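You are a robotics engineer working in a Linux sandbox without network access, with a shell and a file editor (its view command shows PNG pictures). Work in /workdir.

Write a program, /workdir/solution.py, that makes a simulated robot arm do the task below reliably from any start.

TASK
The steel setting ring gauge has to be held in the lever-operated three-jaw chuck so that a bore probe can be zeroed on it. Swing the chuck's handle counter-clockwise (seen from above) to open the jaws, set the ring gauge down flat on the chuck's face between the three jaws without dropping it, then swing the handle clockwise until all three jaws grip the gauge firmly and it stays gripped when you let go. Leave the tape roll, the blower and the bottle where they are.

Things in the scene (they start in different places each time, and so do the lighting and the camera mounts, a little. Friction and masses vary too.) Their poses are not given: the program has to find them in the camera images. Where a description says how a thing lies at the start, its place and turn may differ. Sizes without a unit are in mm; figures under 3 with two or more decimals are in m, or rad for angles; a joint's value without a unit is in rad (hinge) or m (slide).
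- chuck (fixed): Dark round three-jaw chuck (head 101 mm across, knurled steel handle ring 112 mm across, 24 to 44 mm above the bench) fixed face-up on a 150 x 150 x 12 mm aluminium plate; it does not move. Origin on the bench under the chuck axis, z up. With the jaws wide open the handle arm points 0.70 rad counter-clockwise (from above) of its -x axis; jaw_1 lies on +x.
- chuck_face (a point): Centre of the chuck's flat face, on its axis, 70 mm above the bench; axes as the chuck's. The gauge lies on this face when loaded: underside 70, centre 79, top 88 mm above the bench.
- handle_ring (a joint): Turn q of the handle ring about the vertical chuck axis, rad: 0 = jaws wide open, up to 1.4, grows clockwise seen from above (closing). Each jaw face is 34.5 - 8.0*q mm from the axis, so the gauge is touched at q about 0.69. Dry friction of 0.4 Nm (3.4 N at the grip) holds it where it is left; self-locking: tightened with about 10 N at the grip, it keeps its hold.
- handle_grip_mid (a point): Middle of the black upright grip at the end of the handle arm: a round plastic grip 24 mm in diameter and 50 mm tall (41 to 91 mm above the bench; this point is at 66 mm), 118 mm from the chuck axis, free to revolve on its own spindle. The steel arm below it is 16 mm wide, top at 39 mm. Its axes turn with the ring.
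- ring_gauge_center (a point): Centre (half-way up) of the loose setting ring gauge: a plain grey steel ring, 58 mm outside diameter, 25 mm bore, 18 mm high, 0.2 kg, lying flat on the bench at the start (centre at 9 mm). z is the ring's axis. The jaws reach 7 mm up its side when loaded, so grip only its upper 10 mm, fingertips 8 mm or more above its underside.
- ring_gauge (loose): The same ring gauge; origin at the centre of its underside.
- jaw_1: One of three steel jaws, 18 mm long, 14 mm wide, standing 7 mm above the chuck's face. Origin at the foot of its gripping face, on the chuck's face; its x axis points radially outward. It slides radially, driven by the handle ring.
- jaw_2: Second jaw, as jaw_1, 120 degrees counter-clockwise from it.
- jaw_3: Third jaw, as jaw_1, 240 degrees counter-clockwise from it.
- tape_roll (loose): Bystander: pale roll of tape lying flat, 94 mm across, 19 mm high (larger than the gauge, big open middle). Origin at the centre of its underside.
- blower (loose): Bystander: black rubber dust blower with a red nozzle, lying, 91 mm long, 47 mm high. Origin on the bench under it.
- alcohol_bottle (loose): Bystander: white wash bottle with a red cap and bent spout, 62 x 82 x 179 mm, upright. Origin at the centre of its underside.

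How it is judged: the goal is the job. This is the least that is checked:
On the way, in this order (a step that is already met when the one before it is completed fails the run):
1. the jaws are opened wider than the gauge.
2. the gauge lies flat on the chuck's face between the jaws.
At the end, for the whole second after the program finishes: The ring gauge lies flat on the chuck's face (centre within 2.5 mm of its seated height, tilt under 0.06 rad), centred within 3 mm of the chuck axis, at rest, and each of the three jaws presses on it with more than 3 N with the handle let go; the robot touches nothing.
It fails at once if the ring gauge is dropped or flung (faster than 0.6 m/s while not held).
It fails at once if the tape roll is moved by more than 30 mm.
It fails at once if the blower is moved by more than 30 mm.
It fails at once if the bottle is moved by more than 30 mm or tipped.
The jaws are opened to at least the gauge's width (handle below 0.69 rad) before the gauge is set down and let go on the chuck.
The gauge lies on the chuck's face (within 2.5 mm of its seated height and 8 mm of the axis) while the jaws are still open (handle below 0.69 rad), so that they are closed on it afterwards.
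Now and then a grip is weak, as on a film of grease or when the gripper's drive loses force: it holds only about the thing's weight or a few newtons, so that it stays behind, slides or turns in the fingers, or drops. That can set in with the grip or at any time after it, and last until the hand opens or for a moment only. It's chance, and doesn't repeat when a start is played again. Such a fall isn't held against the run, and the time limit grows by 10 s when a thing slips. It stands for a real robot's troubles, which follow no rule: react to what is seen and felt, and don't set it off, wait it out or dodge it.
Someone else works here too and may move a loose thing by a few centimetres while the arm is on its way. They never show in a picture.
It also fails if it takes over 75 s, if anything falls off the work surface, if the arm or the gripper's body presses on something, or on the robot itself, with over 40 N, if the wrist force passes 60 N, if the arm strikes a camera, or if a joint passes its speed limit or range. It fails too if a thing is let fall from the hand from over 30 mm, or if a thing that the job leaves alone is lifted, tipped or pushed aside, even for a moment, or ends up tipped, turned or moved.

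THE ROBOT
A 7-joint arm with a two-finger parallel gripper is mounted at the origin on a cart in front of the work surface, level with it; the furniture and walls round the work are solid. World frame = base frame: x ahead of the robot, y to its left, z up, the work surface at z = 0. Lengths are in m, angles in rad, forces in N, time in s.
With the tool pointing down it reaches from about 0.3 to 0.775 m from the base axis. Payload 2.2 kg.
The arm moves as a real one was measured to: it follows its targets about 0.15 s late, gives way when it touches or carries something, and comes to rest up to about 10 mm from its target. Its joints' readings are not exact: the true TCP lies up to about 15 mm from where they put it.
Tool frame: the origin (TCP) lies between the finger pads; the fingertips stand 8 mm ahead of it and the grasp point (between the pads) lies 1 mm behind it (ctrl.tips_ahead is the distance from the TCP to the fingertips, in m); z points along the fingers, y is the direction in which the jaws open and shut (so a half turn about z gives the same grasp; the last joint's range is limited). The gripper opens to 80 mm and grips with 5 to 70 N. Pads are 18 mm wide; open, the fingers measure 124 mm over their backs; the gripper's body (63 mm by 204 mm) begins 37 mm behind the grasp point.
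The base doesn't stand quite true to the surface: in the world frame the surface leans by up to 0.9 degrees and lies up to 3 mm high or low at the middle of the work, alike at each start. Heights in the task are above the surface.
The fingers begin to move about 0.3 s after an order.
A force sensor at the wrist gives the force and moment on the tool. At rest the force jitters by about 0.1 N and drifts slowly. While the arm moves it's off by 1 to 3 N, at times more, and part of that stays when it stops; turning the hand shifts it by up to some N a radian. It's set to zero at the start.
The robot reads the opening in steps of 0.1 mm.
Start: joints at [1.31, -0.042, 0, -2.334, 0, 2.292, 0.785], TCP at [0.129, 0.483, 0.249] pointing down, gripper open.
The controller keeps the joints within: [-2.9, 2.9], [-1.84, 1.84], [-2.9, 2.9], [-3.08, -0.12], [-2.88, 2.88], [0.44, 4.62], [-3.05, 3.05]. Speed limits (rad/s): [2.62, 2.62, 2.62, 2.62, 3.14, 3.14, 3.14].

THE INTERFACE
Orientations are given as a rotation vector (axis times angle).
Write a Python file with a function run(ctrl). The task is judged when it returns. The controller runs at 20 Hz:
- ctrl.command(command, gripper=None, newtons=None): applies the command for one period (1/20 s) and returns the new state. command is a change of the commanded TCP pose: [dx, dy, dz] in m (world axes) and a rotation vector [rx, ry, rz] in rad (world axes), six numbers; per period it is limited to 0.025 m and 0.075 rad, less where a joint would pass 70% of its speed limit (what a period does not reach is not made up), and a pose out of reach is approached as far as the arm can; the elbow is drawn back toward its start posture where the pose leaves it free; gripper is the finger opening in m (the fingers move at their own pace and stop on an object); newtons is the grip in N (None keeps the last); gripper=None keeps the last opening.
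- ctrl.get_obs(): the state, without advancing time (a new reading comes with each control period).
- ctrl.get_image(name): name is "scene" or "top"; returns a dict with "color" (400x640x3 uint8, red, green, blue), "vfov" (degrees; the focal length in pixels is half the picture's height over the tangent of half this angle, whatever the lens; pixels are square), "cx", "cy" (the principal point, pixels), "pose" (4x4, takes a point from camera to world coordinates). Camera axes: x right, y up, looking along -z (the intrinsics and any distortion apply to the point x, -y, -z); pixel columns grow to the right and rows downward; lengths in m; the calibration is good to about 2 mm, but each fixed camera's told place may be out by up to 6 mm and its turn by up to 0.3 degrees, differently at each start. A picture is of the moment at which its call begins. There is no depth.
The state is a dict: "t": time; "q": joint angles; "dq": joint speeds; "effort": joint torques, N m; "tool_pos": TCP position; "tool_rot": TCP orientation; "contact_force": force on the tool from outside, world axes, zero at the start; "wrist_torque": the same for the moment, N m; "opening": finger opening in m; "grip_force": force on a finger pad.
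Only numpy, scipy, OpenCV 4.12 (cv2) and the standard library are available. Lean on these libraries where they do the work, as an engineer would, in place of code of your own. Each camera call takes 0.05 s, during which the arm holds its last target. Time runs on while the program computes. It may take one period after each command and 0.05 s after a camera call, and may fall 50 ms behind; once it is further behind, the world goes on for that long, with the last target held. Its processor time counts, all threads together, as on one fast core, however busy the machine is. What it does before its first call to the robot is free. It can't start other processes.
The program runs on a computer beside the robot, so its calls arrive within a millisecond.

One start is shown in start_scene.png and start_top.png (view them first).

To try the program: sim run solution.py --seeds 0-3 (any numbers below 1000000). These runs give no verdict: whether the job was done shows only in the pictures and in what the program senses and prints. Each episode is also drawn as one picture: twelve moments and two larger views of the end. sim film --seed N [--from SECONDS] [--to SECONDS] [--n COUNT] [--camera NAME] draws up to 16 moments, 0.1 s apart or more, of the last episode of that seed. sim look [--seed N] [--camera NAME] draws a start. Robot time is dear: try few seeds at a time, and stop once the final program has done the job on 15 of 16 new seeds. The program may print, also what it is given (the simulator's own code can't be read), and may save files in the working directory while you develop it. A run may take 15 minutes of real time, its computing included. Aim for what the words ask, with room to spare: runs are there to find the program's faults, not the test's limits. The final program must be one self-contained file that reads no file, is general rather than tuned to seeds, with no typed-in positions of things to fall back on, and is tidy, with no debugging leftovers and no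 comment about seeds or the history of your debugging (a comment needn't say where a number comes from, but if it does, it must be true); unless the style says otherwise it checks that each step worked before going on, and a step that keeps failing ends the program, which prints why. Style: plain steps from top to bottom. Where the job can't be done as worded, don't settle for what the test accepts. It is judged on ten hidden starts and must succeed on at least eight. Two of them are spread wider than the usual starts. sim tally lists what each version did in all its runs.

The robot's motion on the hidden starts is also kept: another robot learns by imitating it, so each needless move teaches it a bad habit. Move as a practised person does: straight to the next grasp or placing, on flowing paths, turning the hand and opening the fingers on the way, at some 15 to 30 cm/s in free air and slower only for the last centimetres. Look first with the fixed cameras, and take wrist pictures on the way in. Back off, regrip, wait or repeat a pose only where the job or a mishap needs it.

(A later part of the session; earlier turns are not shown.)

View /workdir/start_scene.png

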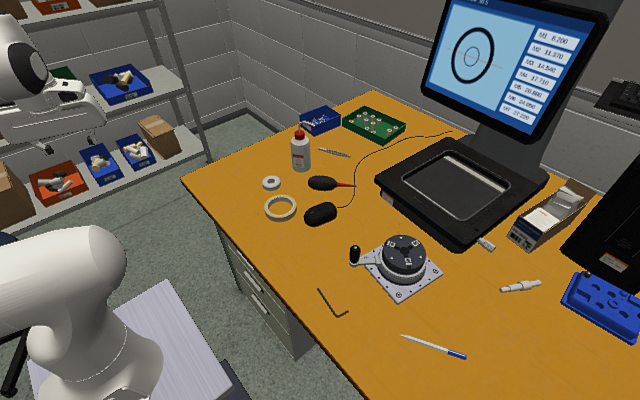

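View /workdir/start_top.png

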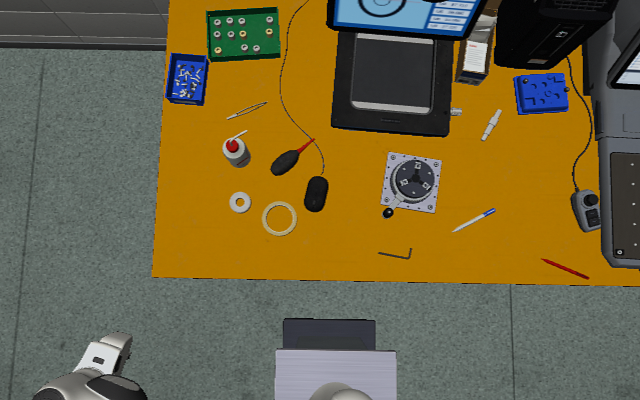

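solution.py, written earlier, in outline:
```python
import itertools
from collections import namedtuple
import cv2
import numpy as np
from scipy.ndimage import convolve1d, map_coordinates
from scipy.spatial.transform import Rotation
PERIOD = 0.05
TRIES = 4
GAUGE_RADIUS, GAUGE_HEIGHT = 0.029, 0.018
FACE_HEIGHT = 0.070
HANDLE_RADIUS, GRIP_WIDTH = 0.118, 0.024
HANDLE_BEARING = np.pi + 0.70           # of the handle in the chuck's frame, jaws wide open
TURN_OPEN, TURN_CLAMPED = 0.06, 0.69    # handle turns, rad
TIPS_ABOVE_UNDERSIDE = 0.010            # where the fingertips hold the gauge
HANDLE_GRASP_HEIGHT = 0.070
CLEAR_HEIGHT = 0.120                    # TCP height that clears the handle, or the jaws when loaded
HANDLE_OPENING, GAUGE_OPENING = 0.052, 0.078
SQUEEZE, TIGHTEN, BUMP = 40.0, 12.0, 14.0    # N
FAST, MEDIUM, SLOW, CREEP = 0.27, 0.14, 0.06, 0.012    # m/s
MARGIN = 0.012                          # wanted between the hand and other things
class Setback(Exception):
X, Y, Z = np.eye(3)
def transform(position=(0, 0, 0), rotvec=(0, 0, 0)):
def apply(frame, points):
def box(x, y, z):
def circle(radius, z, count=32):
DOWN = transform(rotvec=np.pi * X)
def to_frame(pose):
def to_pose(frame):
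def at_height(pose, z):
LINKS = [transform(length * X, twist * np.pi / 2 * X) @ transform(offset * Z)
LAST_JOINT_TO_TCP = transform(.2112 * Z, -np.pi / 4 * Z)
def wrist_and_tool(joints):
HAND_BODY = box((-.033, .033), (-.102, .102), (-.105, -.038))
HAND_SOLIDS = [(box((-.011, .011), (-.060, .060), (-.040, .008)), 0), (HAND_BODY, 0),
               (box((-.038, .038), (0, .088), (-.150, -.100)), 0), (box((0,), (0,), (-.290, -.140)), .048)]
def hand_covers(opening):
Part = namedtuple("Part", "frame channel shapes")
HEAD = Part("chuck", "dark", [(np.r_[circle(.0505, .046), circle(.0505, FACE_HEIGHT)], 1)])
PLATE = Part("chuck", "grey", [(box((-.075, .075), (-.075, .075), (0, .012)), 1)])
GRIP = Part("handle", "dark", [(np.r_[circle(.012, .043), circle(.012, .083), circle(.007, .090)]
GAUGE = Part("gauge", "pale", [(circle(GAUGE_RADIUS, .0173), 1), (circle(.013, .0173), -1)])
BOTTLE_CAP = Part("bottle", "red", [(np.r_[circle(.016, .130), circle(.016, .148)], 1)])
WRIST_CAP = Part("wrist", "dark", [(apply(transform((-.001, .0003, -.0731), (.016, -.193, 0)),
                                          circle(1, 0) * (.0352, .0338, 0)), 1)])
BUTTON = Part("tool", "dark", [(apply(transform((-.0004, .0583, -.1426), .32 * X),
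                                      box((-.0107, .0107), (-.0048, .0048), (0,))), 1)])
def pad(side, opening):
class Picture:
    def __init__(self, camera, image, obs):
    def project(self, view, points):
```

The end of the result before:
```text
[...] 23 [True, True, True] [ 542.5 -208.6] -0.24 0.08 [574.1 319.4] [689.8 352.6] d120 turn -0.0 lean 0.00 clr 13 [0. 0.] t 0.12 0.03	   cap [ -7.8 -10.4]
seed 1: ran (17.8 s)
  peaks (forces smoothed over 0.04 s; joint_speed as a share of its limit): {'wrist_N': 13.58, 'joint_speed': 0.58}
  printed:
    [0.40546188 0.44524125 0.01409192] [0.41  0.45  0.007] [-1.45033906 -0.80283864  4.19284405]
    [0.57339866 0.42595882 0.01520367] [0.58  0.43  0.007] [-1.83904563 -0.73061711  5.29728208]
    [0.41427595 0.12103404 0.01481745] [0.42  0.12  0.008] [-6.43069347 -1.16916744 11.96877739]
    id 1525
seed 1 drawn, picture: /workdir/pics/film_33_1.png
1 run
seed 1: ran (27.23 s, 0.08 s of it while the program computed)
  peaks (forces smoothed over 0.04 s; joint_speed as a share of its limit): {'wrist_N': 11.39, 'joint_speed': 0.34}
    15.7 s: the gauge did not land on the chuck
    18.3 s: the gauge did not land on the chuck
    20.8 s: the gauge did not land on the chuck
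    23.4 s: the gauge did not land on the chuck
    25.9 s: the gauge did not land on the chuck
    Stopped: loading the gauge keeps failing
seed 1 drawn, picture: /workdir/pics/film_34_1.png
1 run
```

```bash
cd /workdir; cat > lg.py <<'E'
import sys,pickle
from solution import *
np.set_printoptions(precision=1,suppress=True,linewidth=190,floatmode='fixed')
log,pics,ev=pickle.load(open(f'd/run{sys.argv[1]}.pk','rb'));a,b,k=float(sys.argv[2]),float(sys.argv[3]),int(sys.argv[4])
for o,tg,p,bi,x,tc in log[::k]:
    if a<=o['t']<=b: print('%.2f'%o['t'],'T' if tc else ' ',p[:3]*1e3,'%.2f'%p[3],'err',(p-tg)[:3]*1e3,(p-tg)[3:]*1e2,'b',bi[:3]*1e3,'F',o['contact_force'],'%.1f %.0f q%.3f'%(o['opening']*1e3,o['grip_force'],x[TURN][0]))
E
python3 lg.py 1 0 13.5 2;python3 lg.py 1 13.5 16 1
```

View /workdir/pics/film_34_1.png

```text
0.23   [123.3 480.1 247.1] 1.31 err [-0.6  1.3  0.2] [ 0.2 -0.0  0.0] b [5.4 2.2 1.4] F [ 0.0 -0.1 -0.0] 80.5 0 q0.975
0.38   [123.0 480.5 246.8] 1.31 err [-8.2 15.8  2.4] [ 3.4 -0.2  0.1] b [5.8 1.4 1.4] F [-0.8  0.4  0.5] 80.5 0 q0.975
0.48   [126.5 475.5 243.1] 1.30 err [-14.9  30.7   2.4] [6.4 0.7 0.1] b [ 7.1 -1.2  1.3] F [-1.0  2.5  1.0] 80.5 0 q0.975
0.63   [145.0 449.4 233.1] 1.25 err [-14.5  39.9  -1.3] [8.0 3.4 0.4] b [ 7.9 -4.7  2.8] F [-0.1 -0.2 -2.6] 75.9 0 q0.975
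0.73   [158.3 428.0 230.2] 1.21 err [-13.3  42.2   0.2] [8.3 4.1 0.7] b [ 6.5 -6.9  5.2] F [-0.9  2.4 -2.8] 67.2 0 q0.975
0.83   [173.0 399.8 227.6] 1.16 err [-10.8  37.8   1.9] [8.0 4.0 0.7] b [ 4.9 -8.8  6.6] F [-1.2  0.1 -0.1] 57.4 0 q0.975
0.98   [189.1 359.5 225.8] 1.09 err [-12.7  32.7   6.4] [8.6 2.2 0.8] b [ 1.9 -7.1  7.2] F [ 0.9 -0.6  0.2] 52.2 0 q0.976
1.08   [196.4 336.0 223.3] 1.05 err [-17.5  32.8   8.3] [8.9 1.3 0.5] b [ 1.3 -6.1  6.5] F [-2.3  0.6  1.1] 52.0 0 q0.976
1.23   [212.4 297.8 214.6] 0.98 err [-19.6  30.9   6.0] [8.5 1.3 0.3] b [ 1.9 -4.6  6.1] F [ 0.3 -1.2 -0.4] 52.0 0 q0.975
1.33   [222.3 278.3 210.7] 0.94 err [-21.7  36.0   6.4] [8.9 0.8 0.2] b [ 2.6 -3.1  6.4] F [0.0 1.3 1.2] 52.0 0 q0.975
1.43   [236.3 253.8 205.8] 0.88 err [-19.7  35.6   5.7] [ 8.1  0.7 -0.1] b [ 3.8 -3.6  6.4] F [ 3.0  2.0 -2.2] 52.0 0 q0.975
1.58   [255.7 217.0 199.3] 0.80 err [-18.7  34.8   5.7] [7.1 0.3 0.1] b [ 3.2 -2.0  7.1] F [-0.7  1.4 -1.3] 52.0 0 q0.976
1.68   [266.7 195.2 196.1] 0.76 err [-19.8  37.0   6.8] [ 7.2  0.0 -0.1] b [ 3.5 -2.0  7.1] F [-1.3  0.9  0.2] 52.0 0 q0.976
1.83   [285.9 156.6 190.1] 0.69 err [-18.7  34.1   7.2] [ 7.6 -0.3  0.2] b [ 3.9 -1.9  6.9] F [ 1.2 -0.9  2.1] 52.0 0 q0.975
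1.93   [295.6 136.3 187.5] 0.65 err [-20.9  37.6   8.9] [ 8.4 -0.7  0.4] b [ 4.0 -1.2  6.5] F [ 0.9  1.9 -0.5] 52.0 0 q0.975
2.03   [307.0 112.1 185.4] 0.61 err [-21.7  37.2  11.0] [ 8.6 -1.5  0.6] b [ 5.2 -2.2  5.4] F [-0.3  1.0  0.4] 52.0 0 q0.975
2.18   [321.7  76.3 179.3] 0.55 err [-25.0  37.3  11.4] [ 9.3 -3.0  1.4] b [ 6.4 -1.5  3.8] F [ 0.5  0.8 -0.6] 52.0 0 q0.975
2.28   [332.2  55.8 175.6] 0.50 err [-26.6  40.6  11.9] [ 9.3 -3.4  1.6] b [ 8.9 -2.5  2.4] F [0.7 1.2 1.7] 52.0 0 q0.975
2.43   [354.3  16.8 168.6] 0.43 err [-22.5  37.2  11.4] [ 9.4 -3.0  0.9] b [11.0 -3.6  0.7] F [-0.5 -3.6  0.2] 52.0 0 q0.975
2.53   [366.7  -5.0 163.1] 0.40 err [-22.1  39.1  10.2] [10.3 -2.1 -0.2] b [11.7 -3.5 -0.4] F [-1.6  2.5  0.5] 52.0 0 q0.975
2.63   [380.7 -29.4 157.6] 0.35 err [-20.3  38.5   9.0] [10.0 -1.6 -0.4] b [12.6 -4.8 -1.2] F [0.1 0.6 1.0] 52.0 0 q0.975
2.78   [400.2 -67.6 148.9] 0.28 err [-19.3  36.1   6.7] [10.4 -0.5 -0.3] b [12.2 -3.8 -1.3] F [-0.7  0.0  2.2] 52.0 0 q0.974
2.88   [412.5 -88.7 144.2] 0.23 err [-19.3  38.8   6.3] [10.0 -0.5 -0.1] b [12.5 -4.2 -1.1] F [-1.4  1.7  0.3] 52.0 0 q0.974
3.03   [ 432.7 -127.9  139.1] 0.16 err [-17.3  35.0   7.7] [ 9.5 -0.9 -0.3] b [12.3 -4.8 -1.2] F [ 0.8 -2.5  0.1] 52.0 0 q0.975
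3.13   [ 443.4 -150.1  134.4] 0.12 err [-17.0  32.8   8.8] [ 9.3 -1.0 -1.0] b [11.9 -4.0 -1.5] F [-2.3  0.7  0.7] 52.0 0 q0.975
3.23   [ 456.2 -173.3  129.8] 0.07 err [-10.4  21.6  13.2] [ 7.2 -1.7 -1.8] b [11.8 -3.8 -2.0] F [ 0.6  0.1 -1.0] 52.0 0 q0.975
3.38   [ 468.3 -196.9  114.9] 0.03 err [-0.3  2.1 16.3] [ 3.7 -0.9 -2.4] b [10.0 -1.0 -2.5] F [-0.0 -2.9  0.2] 52.0 0 q0.975
3.48   [ 469.6 -197.8   99.6] 0.02 err [ 0.9  1.2 11.1] [ 2.5  0.8 -1.5] b [ 8.5  1.4 -2.1] F [ 0.4 -0.7 -0.5] 52.0 0 q0.975
3.58   [ 468.0 -192.8   83.9] 0.01 err [-0.6  6.2  2.7] [ 2.2  2.9 -0.1] b [8.0 1.1 0.3] F [-1.2 -0.1 -2.4] 52.0 0 q0.975
3.68   [ 467.8 -190.2   74.0] 0.01 err [-0.9  8.8 -1.7] [2.1 3.4 0.5] b [ 8.4 -1.4  4.0] F [-1.0  0.7 -1.9] 52.0 0 q0.975
3.78   [ 468.6 -192.1   70.4] 0.01 err [-0.1  6.9 -1.4] [1.7 2.7 0.5] b [ 8.6 -4.0  7.3] F [-0.2  1.1 -0.5] 52.0 0 q0.975
3.88   [ 469.3 -196.3   70.0] 0.00 err [ 0.7  2.7 -0.2] [1.2 1.6 0.5] b [ 8.5 -5.3  9.1] F [-0.8 -0.2 -0.3] 52.0 0 q0.975
3.98   [ 469.7 -199.5   69.6] -0.00 err [ 1.1 -0.5 -0.4] [0.6 0.8 0.5] b [ 8.1 -5.2  9.7] F [-1.0  0.0 -0.1] 52.0 0 q0.975
4.08   [ 470.2 -200.1   68.9] -0.00 err [ 1.5 -1.1 -1.1] [0.3 0.3 0.8] b [ 7.8 -4.5 10.0] F [-0.8 -0.1  0.1] 52.0 0 q0.975
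4.18   [ 471.1 -198.9   68.2] -0.00 err [ 2.4  0.1 -1.8] [ 0.4 -0.0  1.0] b [ 7.2 -4.2 10.5] F [-0.8  0.0  0.0] 52.0 0 q0.975
4.28   [ 471.8 -197.8   67.7] -0.00 err [ 3.1  1.2 -2.3] [ 0.6 -0.2  1.2] b [ 6.4 -4.4 11.1] F [-0.5  0.4 -0.2] 52.0 0 q0.975
4.38 T [ 471.9 -198.0   67.3] 0.00 err [ 3.2  1.0 -2.7] [ 1.1 -0.2  1.1] b [ 5.9 -4.7 11.5] F [-0.6  0.5  0.2] 45.8 0 q0.975
4.48 T [ 471.6 -199.1   67.3] 0.01 err [ 2.9 -0.1 -2.7] [ 1.4 -0.1  0.8] b [ 5.9 -4.7 11.5] F [-0.8  0.1  0.0] 36.3 0 q0.975
4.58 T [ 471.6 -199.5   67.4] 0.01 err [ 2.9 -0.5 -2.6] [ 1.4 -0.0  0.8] b [ 5.9 -4.7 11.5] F [-0.6 -0.0  0.1] 26.4 0 q0.975
4.68 T [ 471.6 -199.6   67.5] 0.01 err [ 2.9 -0.6 -2.5] [ 1.5 -0.0  0.8] b [ 5.9 -4.7 11.5] F [-1.0  0.2 -0.1] 23.2 40 q0.975
4.78 T [ 471.6 -199.6   67.5] 0.01 err [ 2.9  2.9 -2.5] [-1.5  0.1  0.8] b [ 5.9 -4.7 11.5] F [-1.1  0.3 -0.1] 23.2 40 q0.970
4.88 T [ 471.6 -199.8   67.5] 0.01 err [ 2.4 11.0 -2.5] [-7.8  0.1  0.9] b [ 5.9 -4.7 11.5] F [-0.5  2.6  0.2] 23.2 40 q0.969
4.98 T [ 471.6 -200.8   67.5] 0.05 err [ 0.7 21.7 -2.5] [-14.7   0.0   1.0] b [ 5.9 -4.7 11.5] F [-1.1  4.8  0.4] 23.2 40 q0.967
5.08 T [ 471.7 -207.0   67.7] 0.11 err [-2.0 27.0 -2.3] [-18.0  -0.4   1.2] b [ 5.9 -4.7 11.5] F [  3.4   6.0 -10.2] 23.2 40 q0.938
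5.18 T [ 472.8 -217.4   67.7] 0.20 err [-5.1 27.5 -2.3] [-19.4  -1.1   1.2] b [ 5.9 -4.7 11.5] F [ 3.1  5.1 -8.3] 23.2 40 q0.864
5.28 T [ 475.4 -230.0   67.7] 0.29 err [-7.7 25.4 -2.3] [-20.0  -2.0   0.9] b [ 5.9 -4.7 11.5] F [ 0.9  3.5 -8.9] 23.2 40 q0.759
5.38 T [ 479.4 -242.1   67.7] 0.39 err [-9.8 23.4 -2.3] [-20.3  -2.8   0.2] b [ 5.9 -4.7 11.5] F [-0.6  2.9 -8.2] 23.2 40 q0.646
5.48 T [ 484.1 -252.5   67.8] 0.49 err [-12.2  22.4  -2.2] [-20.3  -3.3  -0.2] b [ 5.9 -4.7 11.5] F [-1.1  4.0 -6.1] 23.2 40 q0.541
5.58 T [ 489.3 -261.7   67.8] 0.59 err [-14.9  21.9  -2.2] [-20.3  -3.5  -0.3] b [ 5.9 -4.7 11.5] F [-1.3  3.9 -6.8] 23.2 40 q0.448
5.68 T [ 495.6 -270.6   67.9] 0.69 err [-16.8  20.4  -2.1] [-19.7  -3.7  -0.3] b [ 5.9 -4.7 11.5] F [-2.9  3.2 -7.2] 23.2 40 q0.355
5.78 T [ 502.9 -279.1   67.9] 0.79 err [-15.8  16.6  -2.1] [-16.6  -3.8  -0.4] b [ 5.9 -4.7 11.5] F [-2.9  2.7 -6.5] 23.2 40 q0.258
5.88 T [ 510.2 -286.2   67.9] 0.87 err [-12.2  12.0  -2.1] [-12.1  -4.0  -0.6] b [ 5.9 -4.7 11.5] F [-3.3  1.2 -5.0] 23.2 40 q0.164
5.98 T [ 516.1 -291.2   67.9] 0.93 err [-7.1  7.6 -2.1] [-7.0 -4.2 -0.7] b [ 5.9 -4.7 11.5] F [-4.5 -0.3 -4.0] 23.2 40 q0.084
6.08 T [ 519.6 -293.7   67.9] 0.97 err [-3.7  5.1 -2.1] [-3.5 -4.3 -0.8] b [ 5.9 -4.7 11.5] F [-2.3 -0.1 -2.7] 23.2 40 q0.084
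6.18 T [ 520.6 -294.4   67.9] 0.98 err [-2.7  4.4 -2.1] [-2.0 -4.3 -0.7] b [ 5.9 -4.7 11.5] F [-3.6  0.4 -2.9] 23.2 40 q0.084
6.28 T [ 521.3 -294.2   68.2] 0.99 err [-2.0  4.6 -1.8] [-1.4 -4.3 -0.8] b [ 5.9 -4.7 11.5] F [-1.0  0.2 -1.1] 25.3 0 q0.084
6.38 T [ 525.4 -294.5   71.1] 0.99 err [2.1 4.3 1.1] [-1.1 -4.5 -1.6] b [ 5.9 -4.7 11.5] F [-0.3  0.2 -0.1] 34.0 0 q0.084
6.48 T [ 527.3 -294.9   72.4] 0.99 err [4.0 3.9 2.4] [-1.0 -4.6 -1.9] b [ 5.9 -4.7 11.5] F [ 0.2 -0.0 -0.0] 43.9 0 q0.084
6.63   [ 527.1 -295.4   72.7] 0.99 err [-0.1 -0.5 -0.5] [ 0.0 -0.0  0.1] b [ 1.9 -8.5  9.0] F [-0.1 -0.0 -0.1] 51.6 0 q0.084
6.78   [ 527.1 -295.4   73.4] 0.99 err [-0.3 -0.8 -8.3] [-0.0 -0.2  0.1] b [ 2.0 -8.3  9.0] F [-0.4  0.1 -0.3] 52.0 0 q0.083
6.88   [ 528.8 -296.0   74.8] 0.99 err [  1.3  -1.5 -18.8] [ 0.1 -0.2 -0.2] b [ 1.9 -8.1 10.3] F [-0.1  0.2 -0.9] 52.0 0 q0.083
7.03   [ 533.3 -297.7   86.1] 1.00 err [  6.5  -8.9 -25.1] [ 0.2 -0.3 -0.8] b [ 0.7 -7.3 13.4] F [ 0.4 -0.1 -0.3] 52.0 0 q0.083
7.13   [ 534.7 -296.8   99.5] 1.00 err [  9.4 -22.6 -17.1] [-0.1 -0.6 -0.8] b [-1.6 -5.2 15.8] F [-0.8  0.4  0.5] 52.0 0 q0.083
7.23   [ 534.9 -288.1  113.8] 1.01 err [ 12.0 -37.3  -2.9] [-0.1 -1.4 -0.2] b [-4.4 -1.5 16.0] F [ 0.2 -3.1 -0.3] 52.0 0 q0.083
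7.38   [ 528.7 -253.6  121.6] 1.03 err [  9.7 -43.0   7.8] [-0.2 -1.9  1.7] b [-6.9  1.2 12.9] F [-1.3 -1.4  1.3] 54.2 0 q0.083
7.48   [ 521.4 -222.3  117.3] 1.04 err [  5.0 -38.5   5.4] [-0.3 -1.5  4.1] b [-7.9  2.2 10.8] F [ 0.1 -1.7  1.1] 62.8 0 q0.083
7.63   [ 513.9 -170.7  108.0] 1.06 err [  1.6 -27.3  -0.9] [-0.6 -0.2  4.4] b [-7.1 -0.8 11.2] F [-1.5  2.3 -0.9] 76.1 0 q0.083
7.73   [ 510.2 -148.3  105.9] 1.07 err [  0.7 -31.8  -0.9] [-1.2  0.4  3.3] b [-5.9 -5.4 12.9] F [-1.0 -1.5  1.5] 77.8 0 q0.083
7.83   [ 507.0 -125.8  105.9] 1.08 err [  0.2 -36.2   1.0] [-1.8  0.6  2.1] b [-4.8 -6.7 13.8] F [-1.9  0.8  1.7] 78.0 0 q0.083
7.98   [503.0 -90.7 107.2] 1.09 err [  0.2 -41.3   5.3] [-2.3  0.5  0.8] b [-3.5 -7.4 13.4] F [-0.8 -0.1  1.5] 78.0 0 q0.083
8.08   [500.1 -66.4 106.6] 1.10 err [  0.0 -43.8   6.7] [-2.5  0.5  0.4] b [-2.4 -6.2 12.3] F [-1.1 -0.8  0.8] 78.0 0 q0.083
8.23   [496.0 -19.9 102.8] 1.13 err [ -0.1 -37.6   5.9] [-2.4  0.4  0.3] b [-1.2 -6.0 11.1] F [-0.7  3.0 -1.6] 78.0 0 q0.082
8.33   [493.3   3.9 100.8] 1.14 err [  0.0 -40.8   5.9] [-2.6  0.5  0.1] b [ 0.1 -7.4 10.4] F [-1.1 -1.3  0.1] 78.0 0 q0.082
8.43   [490.4  29.9  99.7] 1.15 err [ -0.2 -41.6   6.8] [-2.7  0.5 -0.2] b [ 1.2 -6.8  9.5] F [ 0.3 -0.0  0.3] 78.0 0 q0.082
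8.58   [485.4  69.6  99.9] 1.17 err [ -1.2 -42.0  10.0] [-2.8  0.4 -0.5] b [ 2.8 -7.3  7.7] F [ 0.3  1.5 -0.7] 78.0 0 q0.082
8.68   [481.4  93.0  99.6] 1.18 err [ -2.5 -45.4  11.7] [-2.9  0.4 -0.9] b [ 4.4 -6.2  5.2] F [ 0.4 -0.7 -1.0] 78.0 0 q0.082
8.83   [475.1 136.6  96.1] 1.21 err [ -4.8 -42.0  11.2] [-2.6  0.2 -1.1] b [ 6.9 -5.0  2.5] F [0.6 0.9 0.1] 78.0 0 q0.082
8.93   [473.6 160.1  93.0] 1.22 err [ -3.8 -45.4  10.0] [-2.8 -0.1 -1.2] b [ 9.7 -4.9  0.3] F [-1.6 -0.7 -1.5] 78.0 0 q0.082
9.03   [473.9 187.6  89.8] 1.23 err [ -0.8 -44.7   8.8] [-2.8 -0.8 -1.5] b [11.4 -3.0 -1.4] F [-0.0 -1.3 -0.8] 78.0 0 q0.082
9.18   [473.2 230.5  83.7] 1.25 err [  2.6 -41.7   5.7] [-2.9 -2.1 -1.8] b [11.9 -3.4 -2.4] F [0.1 0.6 0.4] 78.0 0 q0.082
9.28   [471.9 255.6  80.1] 1.26 err [  4.0 -43.1   4.2] [-2.9 -2.4 -1.8] b [11.9 -2.8 -2.7] F [ 1.2 -0.7  0.5] 78.0 0 q0.082
9.43   [467.0 298.9  76.7] 1.29 err [  2.3 -30.7   8.0] [-2.4 -2.0 -1.1] b [11.8 -2.6 -2.8] F [-0.3  2.3  0.9] 78.0 0 q0.082
9.53   [463.7 320.3  73.9] 1.30 err [ -0.1 -17.8  15.3] [-1.7 -1.4 -0.6] b [12.4 -4.3 -3.7] F [-0.8  1.0  0.3] 78.0 0 q0.082
9.63   [461.5 334.7  66.7] 1.30 err [-2.1 -4.9 19.9] [-1.1 -0.8  0.0] b [13.4 -6.3 -5.5] F [-1.1  1.7  1.1] 78.0 0 q0.082
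9.78   [462.2 334.5  46.2] 1.30 err [-1.5 -5.2 12.7] [-1.2  1.4  1.1] b [14.3 -7.4 -6.0] F [-0.1 -0.4  1.2] 78.0 0 q0.082
9.88   [464.5 329.7  33.8] 1.30 err [  0.8 -10.2   6.5] [-1.7  2.7  1.6] b [14.5 -5.5 -4.9] F [ 0.5 -0.9 -0.3] 78.0 0 q0.082
9.98   [466.5 329.2  25.2] 1.30 err [  2.8 -10.7   3.1] [-1.9  2.6  1.5] b [13.7 -2.1 -2.9] F [ 0.6 -0.1 -1.1] 78.0 0 q0.082
10.08   [466.6 332.9  20.9] 1.30 err [ 2.9 -7.0  1.9] [-1.4  1.9  1.1] b [12.7  0.6 -1.1] F [ 1.3 -0.2 -0.4] 78.0 0 q0.082
10.18   [465.4 337.6  19.5] 1.31 err [ 1.7 -2.3  1.4] [-0.5  1.3  0.5] b [11.9  1.6 -0.2] F [0.0 0.7 0.8] 78.0 0 q0.082
10.28   [464.7 340.4  19.6] 1.31 err [0.9 0.4 1.6] [ 0.1  1.1 -0.0] b [11.7  1.3 -0.0] F [ 0.5 -0.0  0.2] 78.0 0 q0.082
10.38   [465.1 340.6  19.6] 1.32 err [1.4 0.7 1.6] [ 0.2  1.0 -0.4] b [11.5  0.7 -0.3] F [0.2 0.1 0.1] 78.0 0 q0.082
10.48   [466.2 339.5  19.5] 1.31 err [ 2.5 -0.4  1.5] [ 0.1  1.1 -0.7] b [11.0  0.5 -0.8] F [ 0.6 -0.1  0.2] 78.0 0 q0.082
10.58   [467.0 338.6  19.5] 1.31 err [ 3.3 -1.3  1.5] [-0.1  1.1 -0.8] b [10.1  0.8 -1.2] F [ 0.3  0.1 -0.0] 78.0 0 q0.082
10.68 T [467.0 338.8  19.4] 1.31 err [ 3.3 -1.1  1.4] [-0.1  1.1 -0.8] b [ 9.6  1.1 -1.4] F [ 0.0 -0.3  0.1] 71.8 0 q0.082
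10.78 T [466.3 339.6  18.9] 1.31 err [ 2.6 -0.3  0.9] [-0.3  0.9 -0.7] b [ 9.6  1.1 -1.4] F [-2.0  1.0  1.1] 62.3 1 q0.082
10.88 T [465.1 340.4  18.6] 1.31 err [1.4 0.5 0.6] [-0.5  1.0 -0.6] b [ 9.6  1.1 -1.4] F [-2.1 -1.6  6.4] 56.4 40 q0.082
10.98   [465.1 340.4  18.6] 1.31 err [ 0.0 -0.0 -0.1] [-0.1 -0.0  0.0] b [ 8.3  0.5 -1.9] F [-2.3 -1.4  7.6] 56.4 40 q0.082
11.08   [465.1 340.4  18.6] 1.31 err [ 0.0 -0.0 -2.3] [-0.2 -0.0  0.0] b [ 8.3  0.5 -1.9] F [-2.5 -1.2  7.2] 56.4 40 q0.082
11.18   [465.2 340.5  18.7] 1.31 err [ 0.1  0.0 -9.2] [-0.3 -0.0  0.1] b [ 8.3  0.5 -1.4] F [-1.5 -0.7  3.3] 56.4 40 q0.082
11.28   [465.4 340.6  19.0] 1.30 err [  0.3   0.1 -20.7] [-0.4 -0.1  0.0] b [8.3 0.5 0.3] F [ 0.1  0.2 -2.6] 56.4 40 q0.082
11.38   [467.5 341.7  23.4] 1.30 err [  2.4   1.2 -30.2] [-0.5 -0.7 -0.4] b [8.0 0.4 4.1] F [-0.5 -0.5 -3.4] 56.4 40 q0.082
11.48   [472.9 345.1  36.6] 1.30 err [  7.7   4.8 -30.9] [-0.4 -2.4 -1.5] b [ 6.6 -0.4  8.6] F [ 0.2  0.5 -4.1] 56.4 40 q0.082
11.58   [476.3 346.8  55.9] 1.31 err [ 10.4  10.0 -23.9] [-0.3 -2.9 -2.2] b [ 3.4 -2.4 11.4] F [-0.5  0.8 -2.2] 56.4 40 q0.082
11.68   [475.4 344.5  76.0] 1.31 err [  6.7  19.9 -12.3] [-0.2 -2.2 -2.0] b [ 0.0 -4.9 11.4] F [-0.7 -0.1 -1.7] 56.4 40 q0.082
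11.78   [472.3 335.4  90.7] 1.31 err [-1.3 32.1 -1.8] [-0.1 -0.9 -1.5] b [-1.7 -8.0  8.9] F [ 0.7  2.7 -1.0] 56.4 40 q0.082
11.88   [471.7 315.2  96.2] 1.31 err [-7.8 37.7  1.7] [-0.2  0.5 -1.0] b [ -1.4 -11.1   5.7] F [-2.0  3.5  1.2] 56.4 40 q0.082
11.98   [475.3 283.7  94.3] 1.30 err [-10.2  32.5  -2.1] [-0.5  2.0  0.0] b [ -0.3 -12.2   4.0] F [ 0.6 -1.8 -2.1] 56.4 40 q0.082
12.08   [482.1 249.3  91.0] 1.30 err [-9.4 24.3 -7.3] [-0.9  3.1  1.3] b [ 0.5 -9.6  4.7] F [ 1.4 -0.4 -5.5] 56.4 40 q0.082
12.18   [490.1 221.0  90.7] 1.30 err [-7.3 22.3 -9.4] [-1.0  2.6  1.8] b [ 0.5 -4.7  6.9] F [ 0.1 -0.5 -1.5] 56.4 40 q0.082
12.28   [496.7 199.6  93.7] 1.30 err [-6.8 27.2 -8.3] [-0.7  1.5  1.6] b [-0.2 -0.7  9.0] F [ 0.6 -0.5 -3.3] 56.4 40 q0.082
12.38   [501.5 180.3  98.5] 1.31 err [-7.9 34.2 -5.4] [-0.3  0.5  1.2] b [-0.6  0.8 10.1] F [ 0.6  0.3 -2.8] 56.4 40 q0.082
12.48   [505.9 158.4 103.0] 1.31 err [-9.5 38.5 -2.8] [-0.1  0.0  0.9] b [-0.5  0.3 10.2] F [-1.4  1.4 -1.4] 56.4 40 q0.082
12.58   [511.0 132.1 106.3] 1.31 err [-10.4  38.4  -1.4] [-0.1 -0.1  0.7] b [ 0.0 -0.7  9.7] F [ 0.7  1.3 -1.8] 56.4 40 q0.082
12.68   [516.8 103.4 108.0] 1.31 err [-10.6  36.0  -1.5] [-0.2 -0.2  0.5] b [ 0.7 -0.8  9.2] F [-0.6 -0.1 -0.7] 56.4 40 q0.082
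12.78   [522.3  75.4 108.8] 1.31 err [-11.1  34.2  -2.6] [-0.3 -0.3  0.3] b [1.3 0.0 8.9] F [-0.2 -1.1 -1.0] 56.4 40 q0.082
12.88   [526.7  49.3 109.4] 1.31 err [-12.7  34.4  -3.9] [-0.3 -0.5  0.2] b [2.3 1.2 9.2] F [ 0.6 -0.5 -2.2] 56.4 40 q0.082
12.98   [532.3  25.0 111.9] 1.31 err [-13.0  36.4  -3.2] [-0.1 -0.8 -0.5] b [3.7 1.8 9.7] F [ 0.5 -1.5 -1.4] 56.4 40 q0.082
13.08   [539.3   0.7 116.3] 1.31 err [-12.1  38.4  -0.7] [-0.0 -1.2 -1.6] b [4.8 1.6 9.5] F [-0.5  2.0 -2.6] 56.4 40 q0.082
13.23   [548.8 -37.5 122.7] 1.31 err [-11.5  39.6   2.8] [ 0.0 -1.4 -3.1] b [5.5 1.5 8.1] F [ 2.8 -1.5 -1.2] 56.4 40 q0.082
13.33   [553.3 -59.1 124.0] 1.31 err [-12.9  44.2   2.3] [ 0.1 -1.3 -2.9] b [6.3 1.3 6.1] F [ 0.7  2.0 -2.3] 56.4 40 q0.082
13.43   [559.5 -85.9 124.5] 1.31 err [-12.8  43.7   0.8] [ 0.1 -0.9 -2.4] b [ 7.6 -0.7  4.9] F [-1.2  0.1 -2.5] 56.4 40 q0.082
13.53   [ 566.4 -115.7  124.3] 1.31 err [-11.7  39.9  -1.2] [-0.0 -0.5 -1.9] b [ 8.0 -0.7  4.6] F [-0.2 -1.5 -2.5] 56.4 40 q0.082
13.58   [ 569.4 -128.3  123.9] 1.31 err [-11.4  39.6  -2.3] [-0.1 -0.4 -1.6] b [ 8.3 -0.3  4.5] F [-1.6 -1.1 -2.4] 56.4 40 q0.082
13.63   [ 572.4 -139.6  123.5] 1.31 err [-10.8  38.9  -2.8] [-0.0 -0.3 -1.3] b [ 8.6 -0.3  4.6] F [ 0.3  0.4 -3.0] 56.4 40 q0.082
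13.68   [ 576.0 -151.9  123.8] 1.31 err [-9.2 35.1 -2.1] [ 0.1 -0.2 -1.2] b [ 9.0 -0.6  4.9] F [ 1.3 -0.9 -2.9] 56.4 40 q0.082
13.73   [ 579.5 -164.6  124.3] 1.32 err [-7.0 28.3 -0.4] [ 0.1 -0.2 -1.0] b [ 9.1 -0.9  5.1] F [ 0.6 -0.4 -2.1] 56.4 40 q0.082
13.83   [ 584.7 -186.3  123.9] 1.32 err [-2.8 11.7  3.8] [ 0.2 -0.3 -0.7] b [ 8.9 -0.1  5.3] F [ 1.8 -2.7 -2.8] 56.4 40 q0.082
13.88   [ 586.3 -193.0  122.8] 1.32 err [-1.2  5.4  5.5] [ 0.2 -0.3 -0.4] b [8.6 1.2 5.2] F [ 1.1 -3.2 -1.2] 56.4 40 q0.082
13.93   [ 587.4 -196.5  120.6] 1.32 err [-0.1  2.0  6.4] [ 0.3 -0.3 -0.1] b [8.3 2.6 5.2] F [ 0.2 -1.7 -1.2] 56.4 40 q0.082
13.98   [ 588.1 -197.2  117.5] 1.32 err [0.7 1.3 6.2] [ 0.4 -0.3  0.2] b [7.9 3.6 5.1] F [ 0.2 -1.2 -0.9] 56.4 40 q0.082
14.03   [ 588.3 -195.5  113.6] 1.32 err [0.8 3.0 5.2] [ 0.7 -0.4  0.7] b [7.6 4.2 5.3] F [ 0.5 -1.2 -2.1] 56.4 40 q0.082
14.08   [ 588.1 -192.5  109.5] 1.32 err [0.7 6.0 3.9] [ 1.1 -0.6  1.4] b [7.4 3.9 5.8] F [ 1.2 -0.1 -2.3] 56.4 40 q0.082
14.13   [ 587.7 -189.6  105.8] 1.33 err [0.2 8.9 2.7] [ 1.4 -0.7  1.9] b [7.3 3.0 6.5] F [ 0.3  0.6 -2.6] 56.4 40 q0.082
14.18   [ 587.1 -187.6  102.8] 1.33 err [-0.3 10.8  1.8] [ 1.7 -0.9  2.4] b [7.3 1.4 7.3] F [ 1.7  0.5 -1.6] 56.4 40 q0.082
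14.23   [ 586.5 -187.0  100.6] 1.33 err [-1.0 11.5  1.3] [ 1.8 -0.9  2.8] b [ 7.4 -0.5  8.2] F [-0.2  0.4 -1.7] 56.4 40 q0.082
14.28   [ 586.0 -187.5   99.2] 1.33 err [-1.5 11.0  1.4] [ 1.7 -0.9  3.0] b [ 7.6 -2.2  9.0] F [-0.2  0.6 -2.2] 56.4 40 q0.082
14.33   [ 585.8 -188.6   98.4] 1.33 err [-1.6  9.8  1.9] [ 1.5 -0.8  2.9] b [ 7.9 -3.8  9.5] F [-0.3  0.3 -2.2] 56.4 40 q0.082
14.38   [ 585.8 -190.5   98.1] 1.33 err [-1.6  8.0  2.8] [ 1.2 -0.8  2.7] b [ 8.2 -5.1  9.8] F [-0.1  0.1 -1.6] 56.4 40 q0.082
14.43   [ 585.9 -192.6   97.9] 1.32 err [-1.5  5.9  3.6] [ 0.9 -0.8  2.3] b [ 8.4 -6.0  9.9] F [-0.0  0.5 -2.3] 56.4 40 q0.082
14.48   [ 586.0 -194.7   97.6] 1.32 err [-1.4  3.8  4.3] [ 0.6 -0.7  2.0] b [ 8.6 -6.5  9.7] F [-0.5  0.5 -2.5] 56.4 40 q0.082
14.53   [ 586.2 -196.4   97.1] 1.32 err [-1.2  2.1  4.7] [ 0.3 -0.7  1.6] b [ 8.8 -6.7  9.5] F [-0.3  0.1 -2.2] 56.4 40 q0.082
14.58   [ 586.3 -197.6   96.2] 1.32 err [-1.1  0.9  4.6] [ 0.2 -0.6  1.4] b [ 9.0 -6.6  9.1] F [-0.3  0.2 -2.1] 56.4 40 q0.082
14.63   [ 586.5 -198.2   95.1] 1.32 err [-0.9  0.2  4.2] [ 0.1 -0.6  1.2] b [ 9.1 -6.5  8.8] F [ 0.2 -0.1 -2.0] 56.4 40 q0.082
14.68   [ 586.8 -198.4   93.8] 1.32 err [-0.7  0.1  3.5] [ 0.1 -0.5  1.0] b [ 9.2 -6.3  8.5] F [ 0.1 -0.3 -2.0] 56.4 40 q0.082
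14.73   [ 587.1 -198.1   92.5] 1.32 err [-0.4  0.4  2.7] [ 0.2 -0.5  0.9] b [ 9.2 -6.3  8.4] F [-0.3  0.0 -2.0] 56.4 40 q0.082
14.78   [ 587.4 -197.5   91.1] 1.32 err [-0.1  0.9  2.0] [ 0.3 -0.5  0.8] b [ 9.2 -6.3  8.4] F [ 0.4 -0.3 -2.3] 56.4 40 q0.082
14.83   [ 587.7 -197.0   90.0] 1.32 err [0.2 1.4 1.5] [ 0.4 -0.5  0.7] b [ 9.2 -6.5  8.5] F [ 0.2  0.2 -2.1] 56.4 40 q0.082
14.88   [ 587.9 -196.7   89.1] 1.32 err [0.5 1.8 1.1] [ 0.4 -0.6  0.6] b [ 9.1 -6.7  8.6] F [ 0.4  0.1 -1.8] 56.4 40 q0.082
14.93   [ 588.1 -196.6   88.4] 1.32 err [0.6 1.9 1.1] [ 0.4 -0.6  0.5] b [ 9.0 -7.0  8.8] F [-0.1  0.3 -2.3] 56.4 40 q0.082
14.98   [ 588.2 -196.7   87.9] 1.32 err [0.8 1.8 1.2] [ 0.4 -0.6  0.5] b [ 8.9 -7.3  8.9] F [ 0.1  0.2 -1.9] 56.4 40 q0.082
15.03   [ 588.2 -197.0   87.6] 1.32 err [0.8 1.5 1.5] [ 0.4 -0.6  0.4] b [ 8.8 -7.6  9.0] F [ 0.2 -0.3 -2.0] 56.4 40 q0.082
15.08   [ 588.2 -197.4   87.3] 1.32 err [0.8 1.1 1.8] [ 0.3 -0.6  0.3] b [ 8.6 -7.8  9.0] F [ 0.2 -0.2 -1.8] 56.4 40 q0.082
15.13   [ 588.1 -197.8   87.0] 1.32 err [0.7 0.7 2.1] [ 0.2 -0.6  0.3] b [ 8.5 -7.9  8.9] F [-0.0 -0.2 -1.9] 56.4 40 q0.082
15.18   [ 588.1 -198.1   86.7] 1.32 err [0.6 0.3 2.4] [ 0.2 -0.6  0.3] b [ 8.4 -7.9  8.8] F [-0.0 -0.2 -2.3] 56.4 40 q0.082
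15.23   [ 588.0 -198.4   86.2] 1.32 err [0.6 0.1 2.5] [ 0.1 -0.6  0.2] b [ 8.4 -7.9  8.7] F [-0.2  0.0 -2.1] 56.4 40 q0.082
15.28   [ 588.0 -198.4   85.9] 1.32 err [0.6 0.1 2.7] [ 0.1 -0.7  0.2] b [ 8.3 -7.8  8.6] F [ 0.2  0.1 -1.2] 56.4 40 q0.082
15.33   [ 588.2 -198.4   85.9] 1.32 err [0.7 0.1 3.3] [ 0.1 -0.7  0.1] b [ 8.2 -7.8  8.4] F [-0.7  0.0 -0.2] 56.4 40 q0.082
15.38   [ 588.2 -198.4   85.9] 1.32 err [0.8 0.1 3.9] [ 0.1 -0.7  0.1] b [ 8.1 -7.8  8.1] F [-0.9 -0.0  1.0] 56.4 40 q0.082
15.43   [ 588.2 -198.4   85.8] 1.32 err [0.7 0.1 4.3] [ 0.1 -0.7  0.1] b [ 8.0 -7.8  7.7] F [-1.1  0.1  1.8] 56.4 40 q0.082
15.48   [ 588.2 -198.4   85.8] 1.32 err [0.7 0.1 4.7] [ 0.1 -0.7  0.1] b [ 7.9 -7.8  7.2] F [-1.4  0.2  2.4] 56.4 40 q0.082
15.53   [ 588.2 -198.4   85.8] 1.32 err [0.7 0.1 5.0] [ 0.1 -0.7  0.1] b [ 7.8 -7.8  6.7] F [-1.7  0.4  3.2] 56.4 40 q0.082
15.58   [ 588.1 -198.4   85.8] 1.32 err [0.7 0.1 5.1] [ 0.1 -0.7  0.1] b [ 7.7 -7.8  6.1] F [-2.1  0.2  4.0] 56.4 40 q0.082
15.63   [ 588.1 -198.4   85.7] 1.32 err [0.7 0.1 5.1] [ 0.1 -0.6  0.2] b [ 7.6 -7.9  5.5] F [-2.3  0.5  4.6] 56.4 40 q0.082
15.68   [ 588.1 -198.4   85.7] 1.32 err [0.7 0.1 5.1] [ 0.1 -0.6  0.2] b [ 7.5 -7.9  4.9] F [-2.5  0.8  5.4] 56.4 40 q0.082
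15.73   [ 588.1 -198.4   85.7] 1.32 err [0.7 0.1 5.1] [ 0.1 -0.5  0.2] b [ 7.4 -7.9  4.2] F [-2.6  1.0  6.0] 56.4 40 q0.082
15.78   [ 588.1 -198.4   85.7] 1.32 err [0.7 0.1 5.0] [ 0.1 -0.4  0.2] b [ 7.3 -7.9  3.5] F [-3.1  0.9  7.1] 56.4 40 q0.082
15.83   [ 588.1 -198.4   85.6] 1.32 err [0.7 0.1 4.3] [ 0.1 -0.4  0.2] b [ 7.2 -7.9  2.8] F [-3.3  1.1  8.2] 56.4 40 q0.082
15.88   [ 588.1 -198.4   85.6] 1.32 err [0.7 0.1 2.8] [ 0.1 -0.3  0.2] b [ 7.1 -7.9  2.2] F [-3.7  1.2  8.9] 56.4 40 q0.082
15.93   [ 588.1 -198.4   85.6] 1.32 err [ 0.7  0.1 -0.0] [ 0.1 -0.2  0.2] b [ 7.0 -7.9  1.6] F [-3.8  1.4  9.2] 56.4 40 q0.082
15.98   [ 588.1 -198.4   85.6] 1.32 err [ 0.7  0.1 -4.2] [ 0.1 -0.2  0.2] b [ 7.0 -7.9  1.3] F [-4.1  1.6  9.6] 56.4 40 q0.082
```

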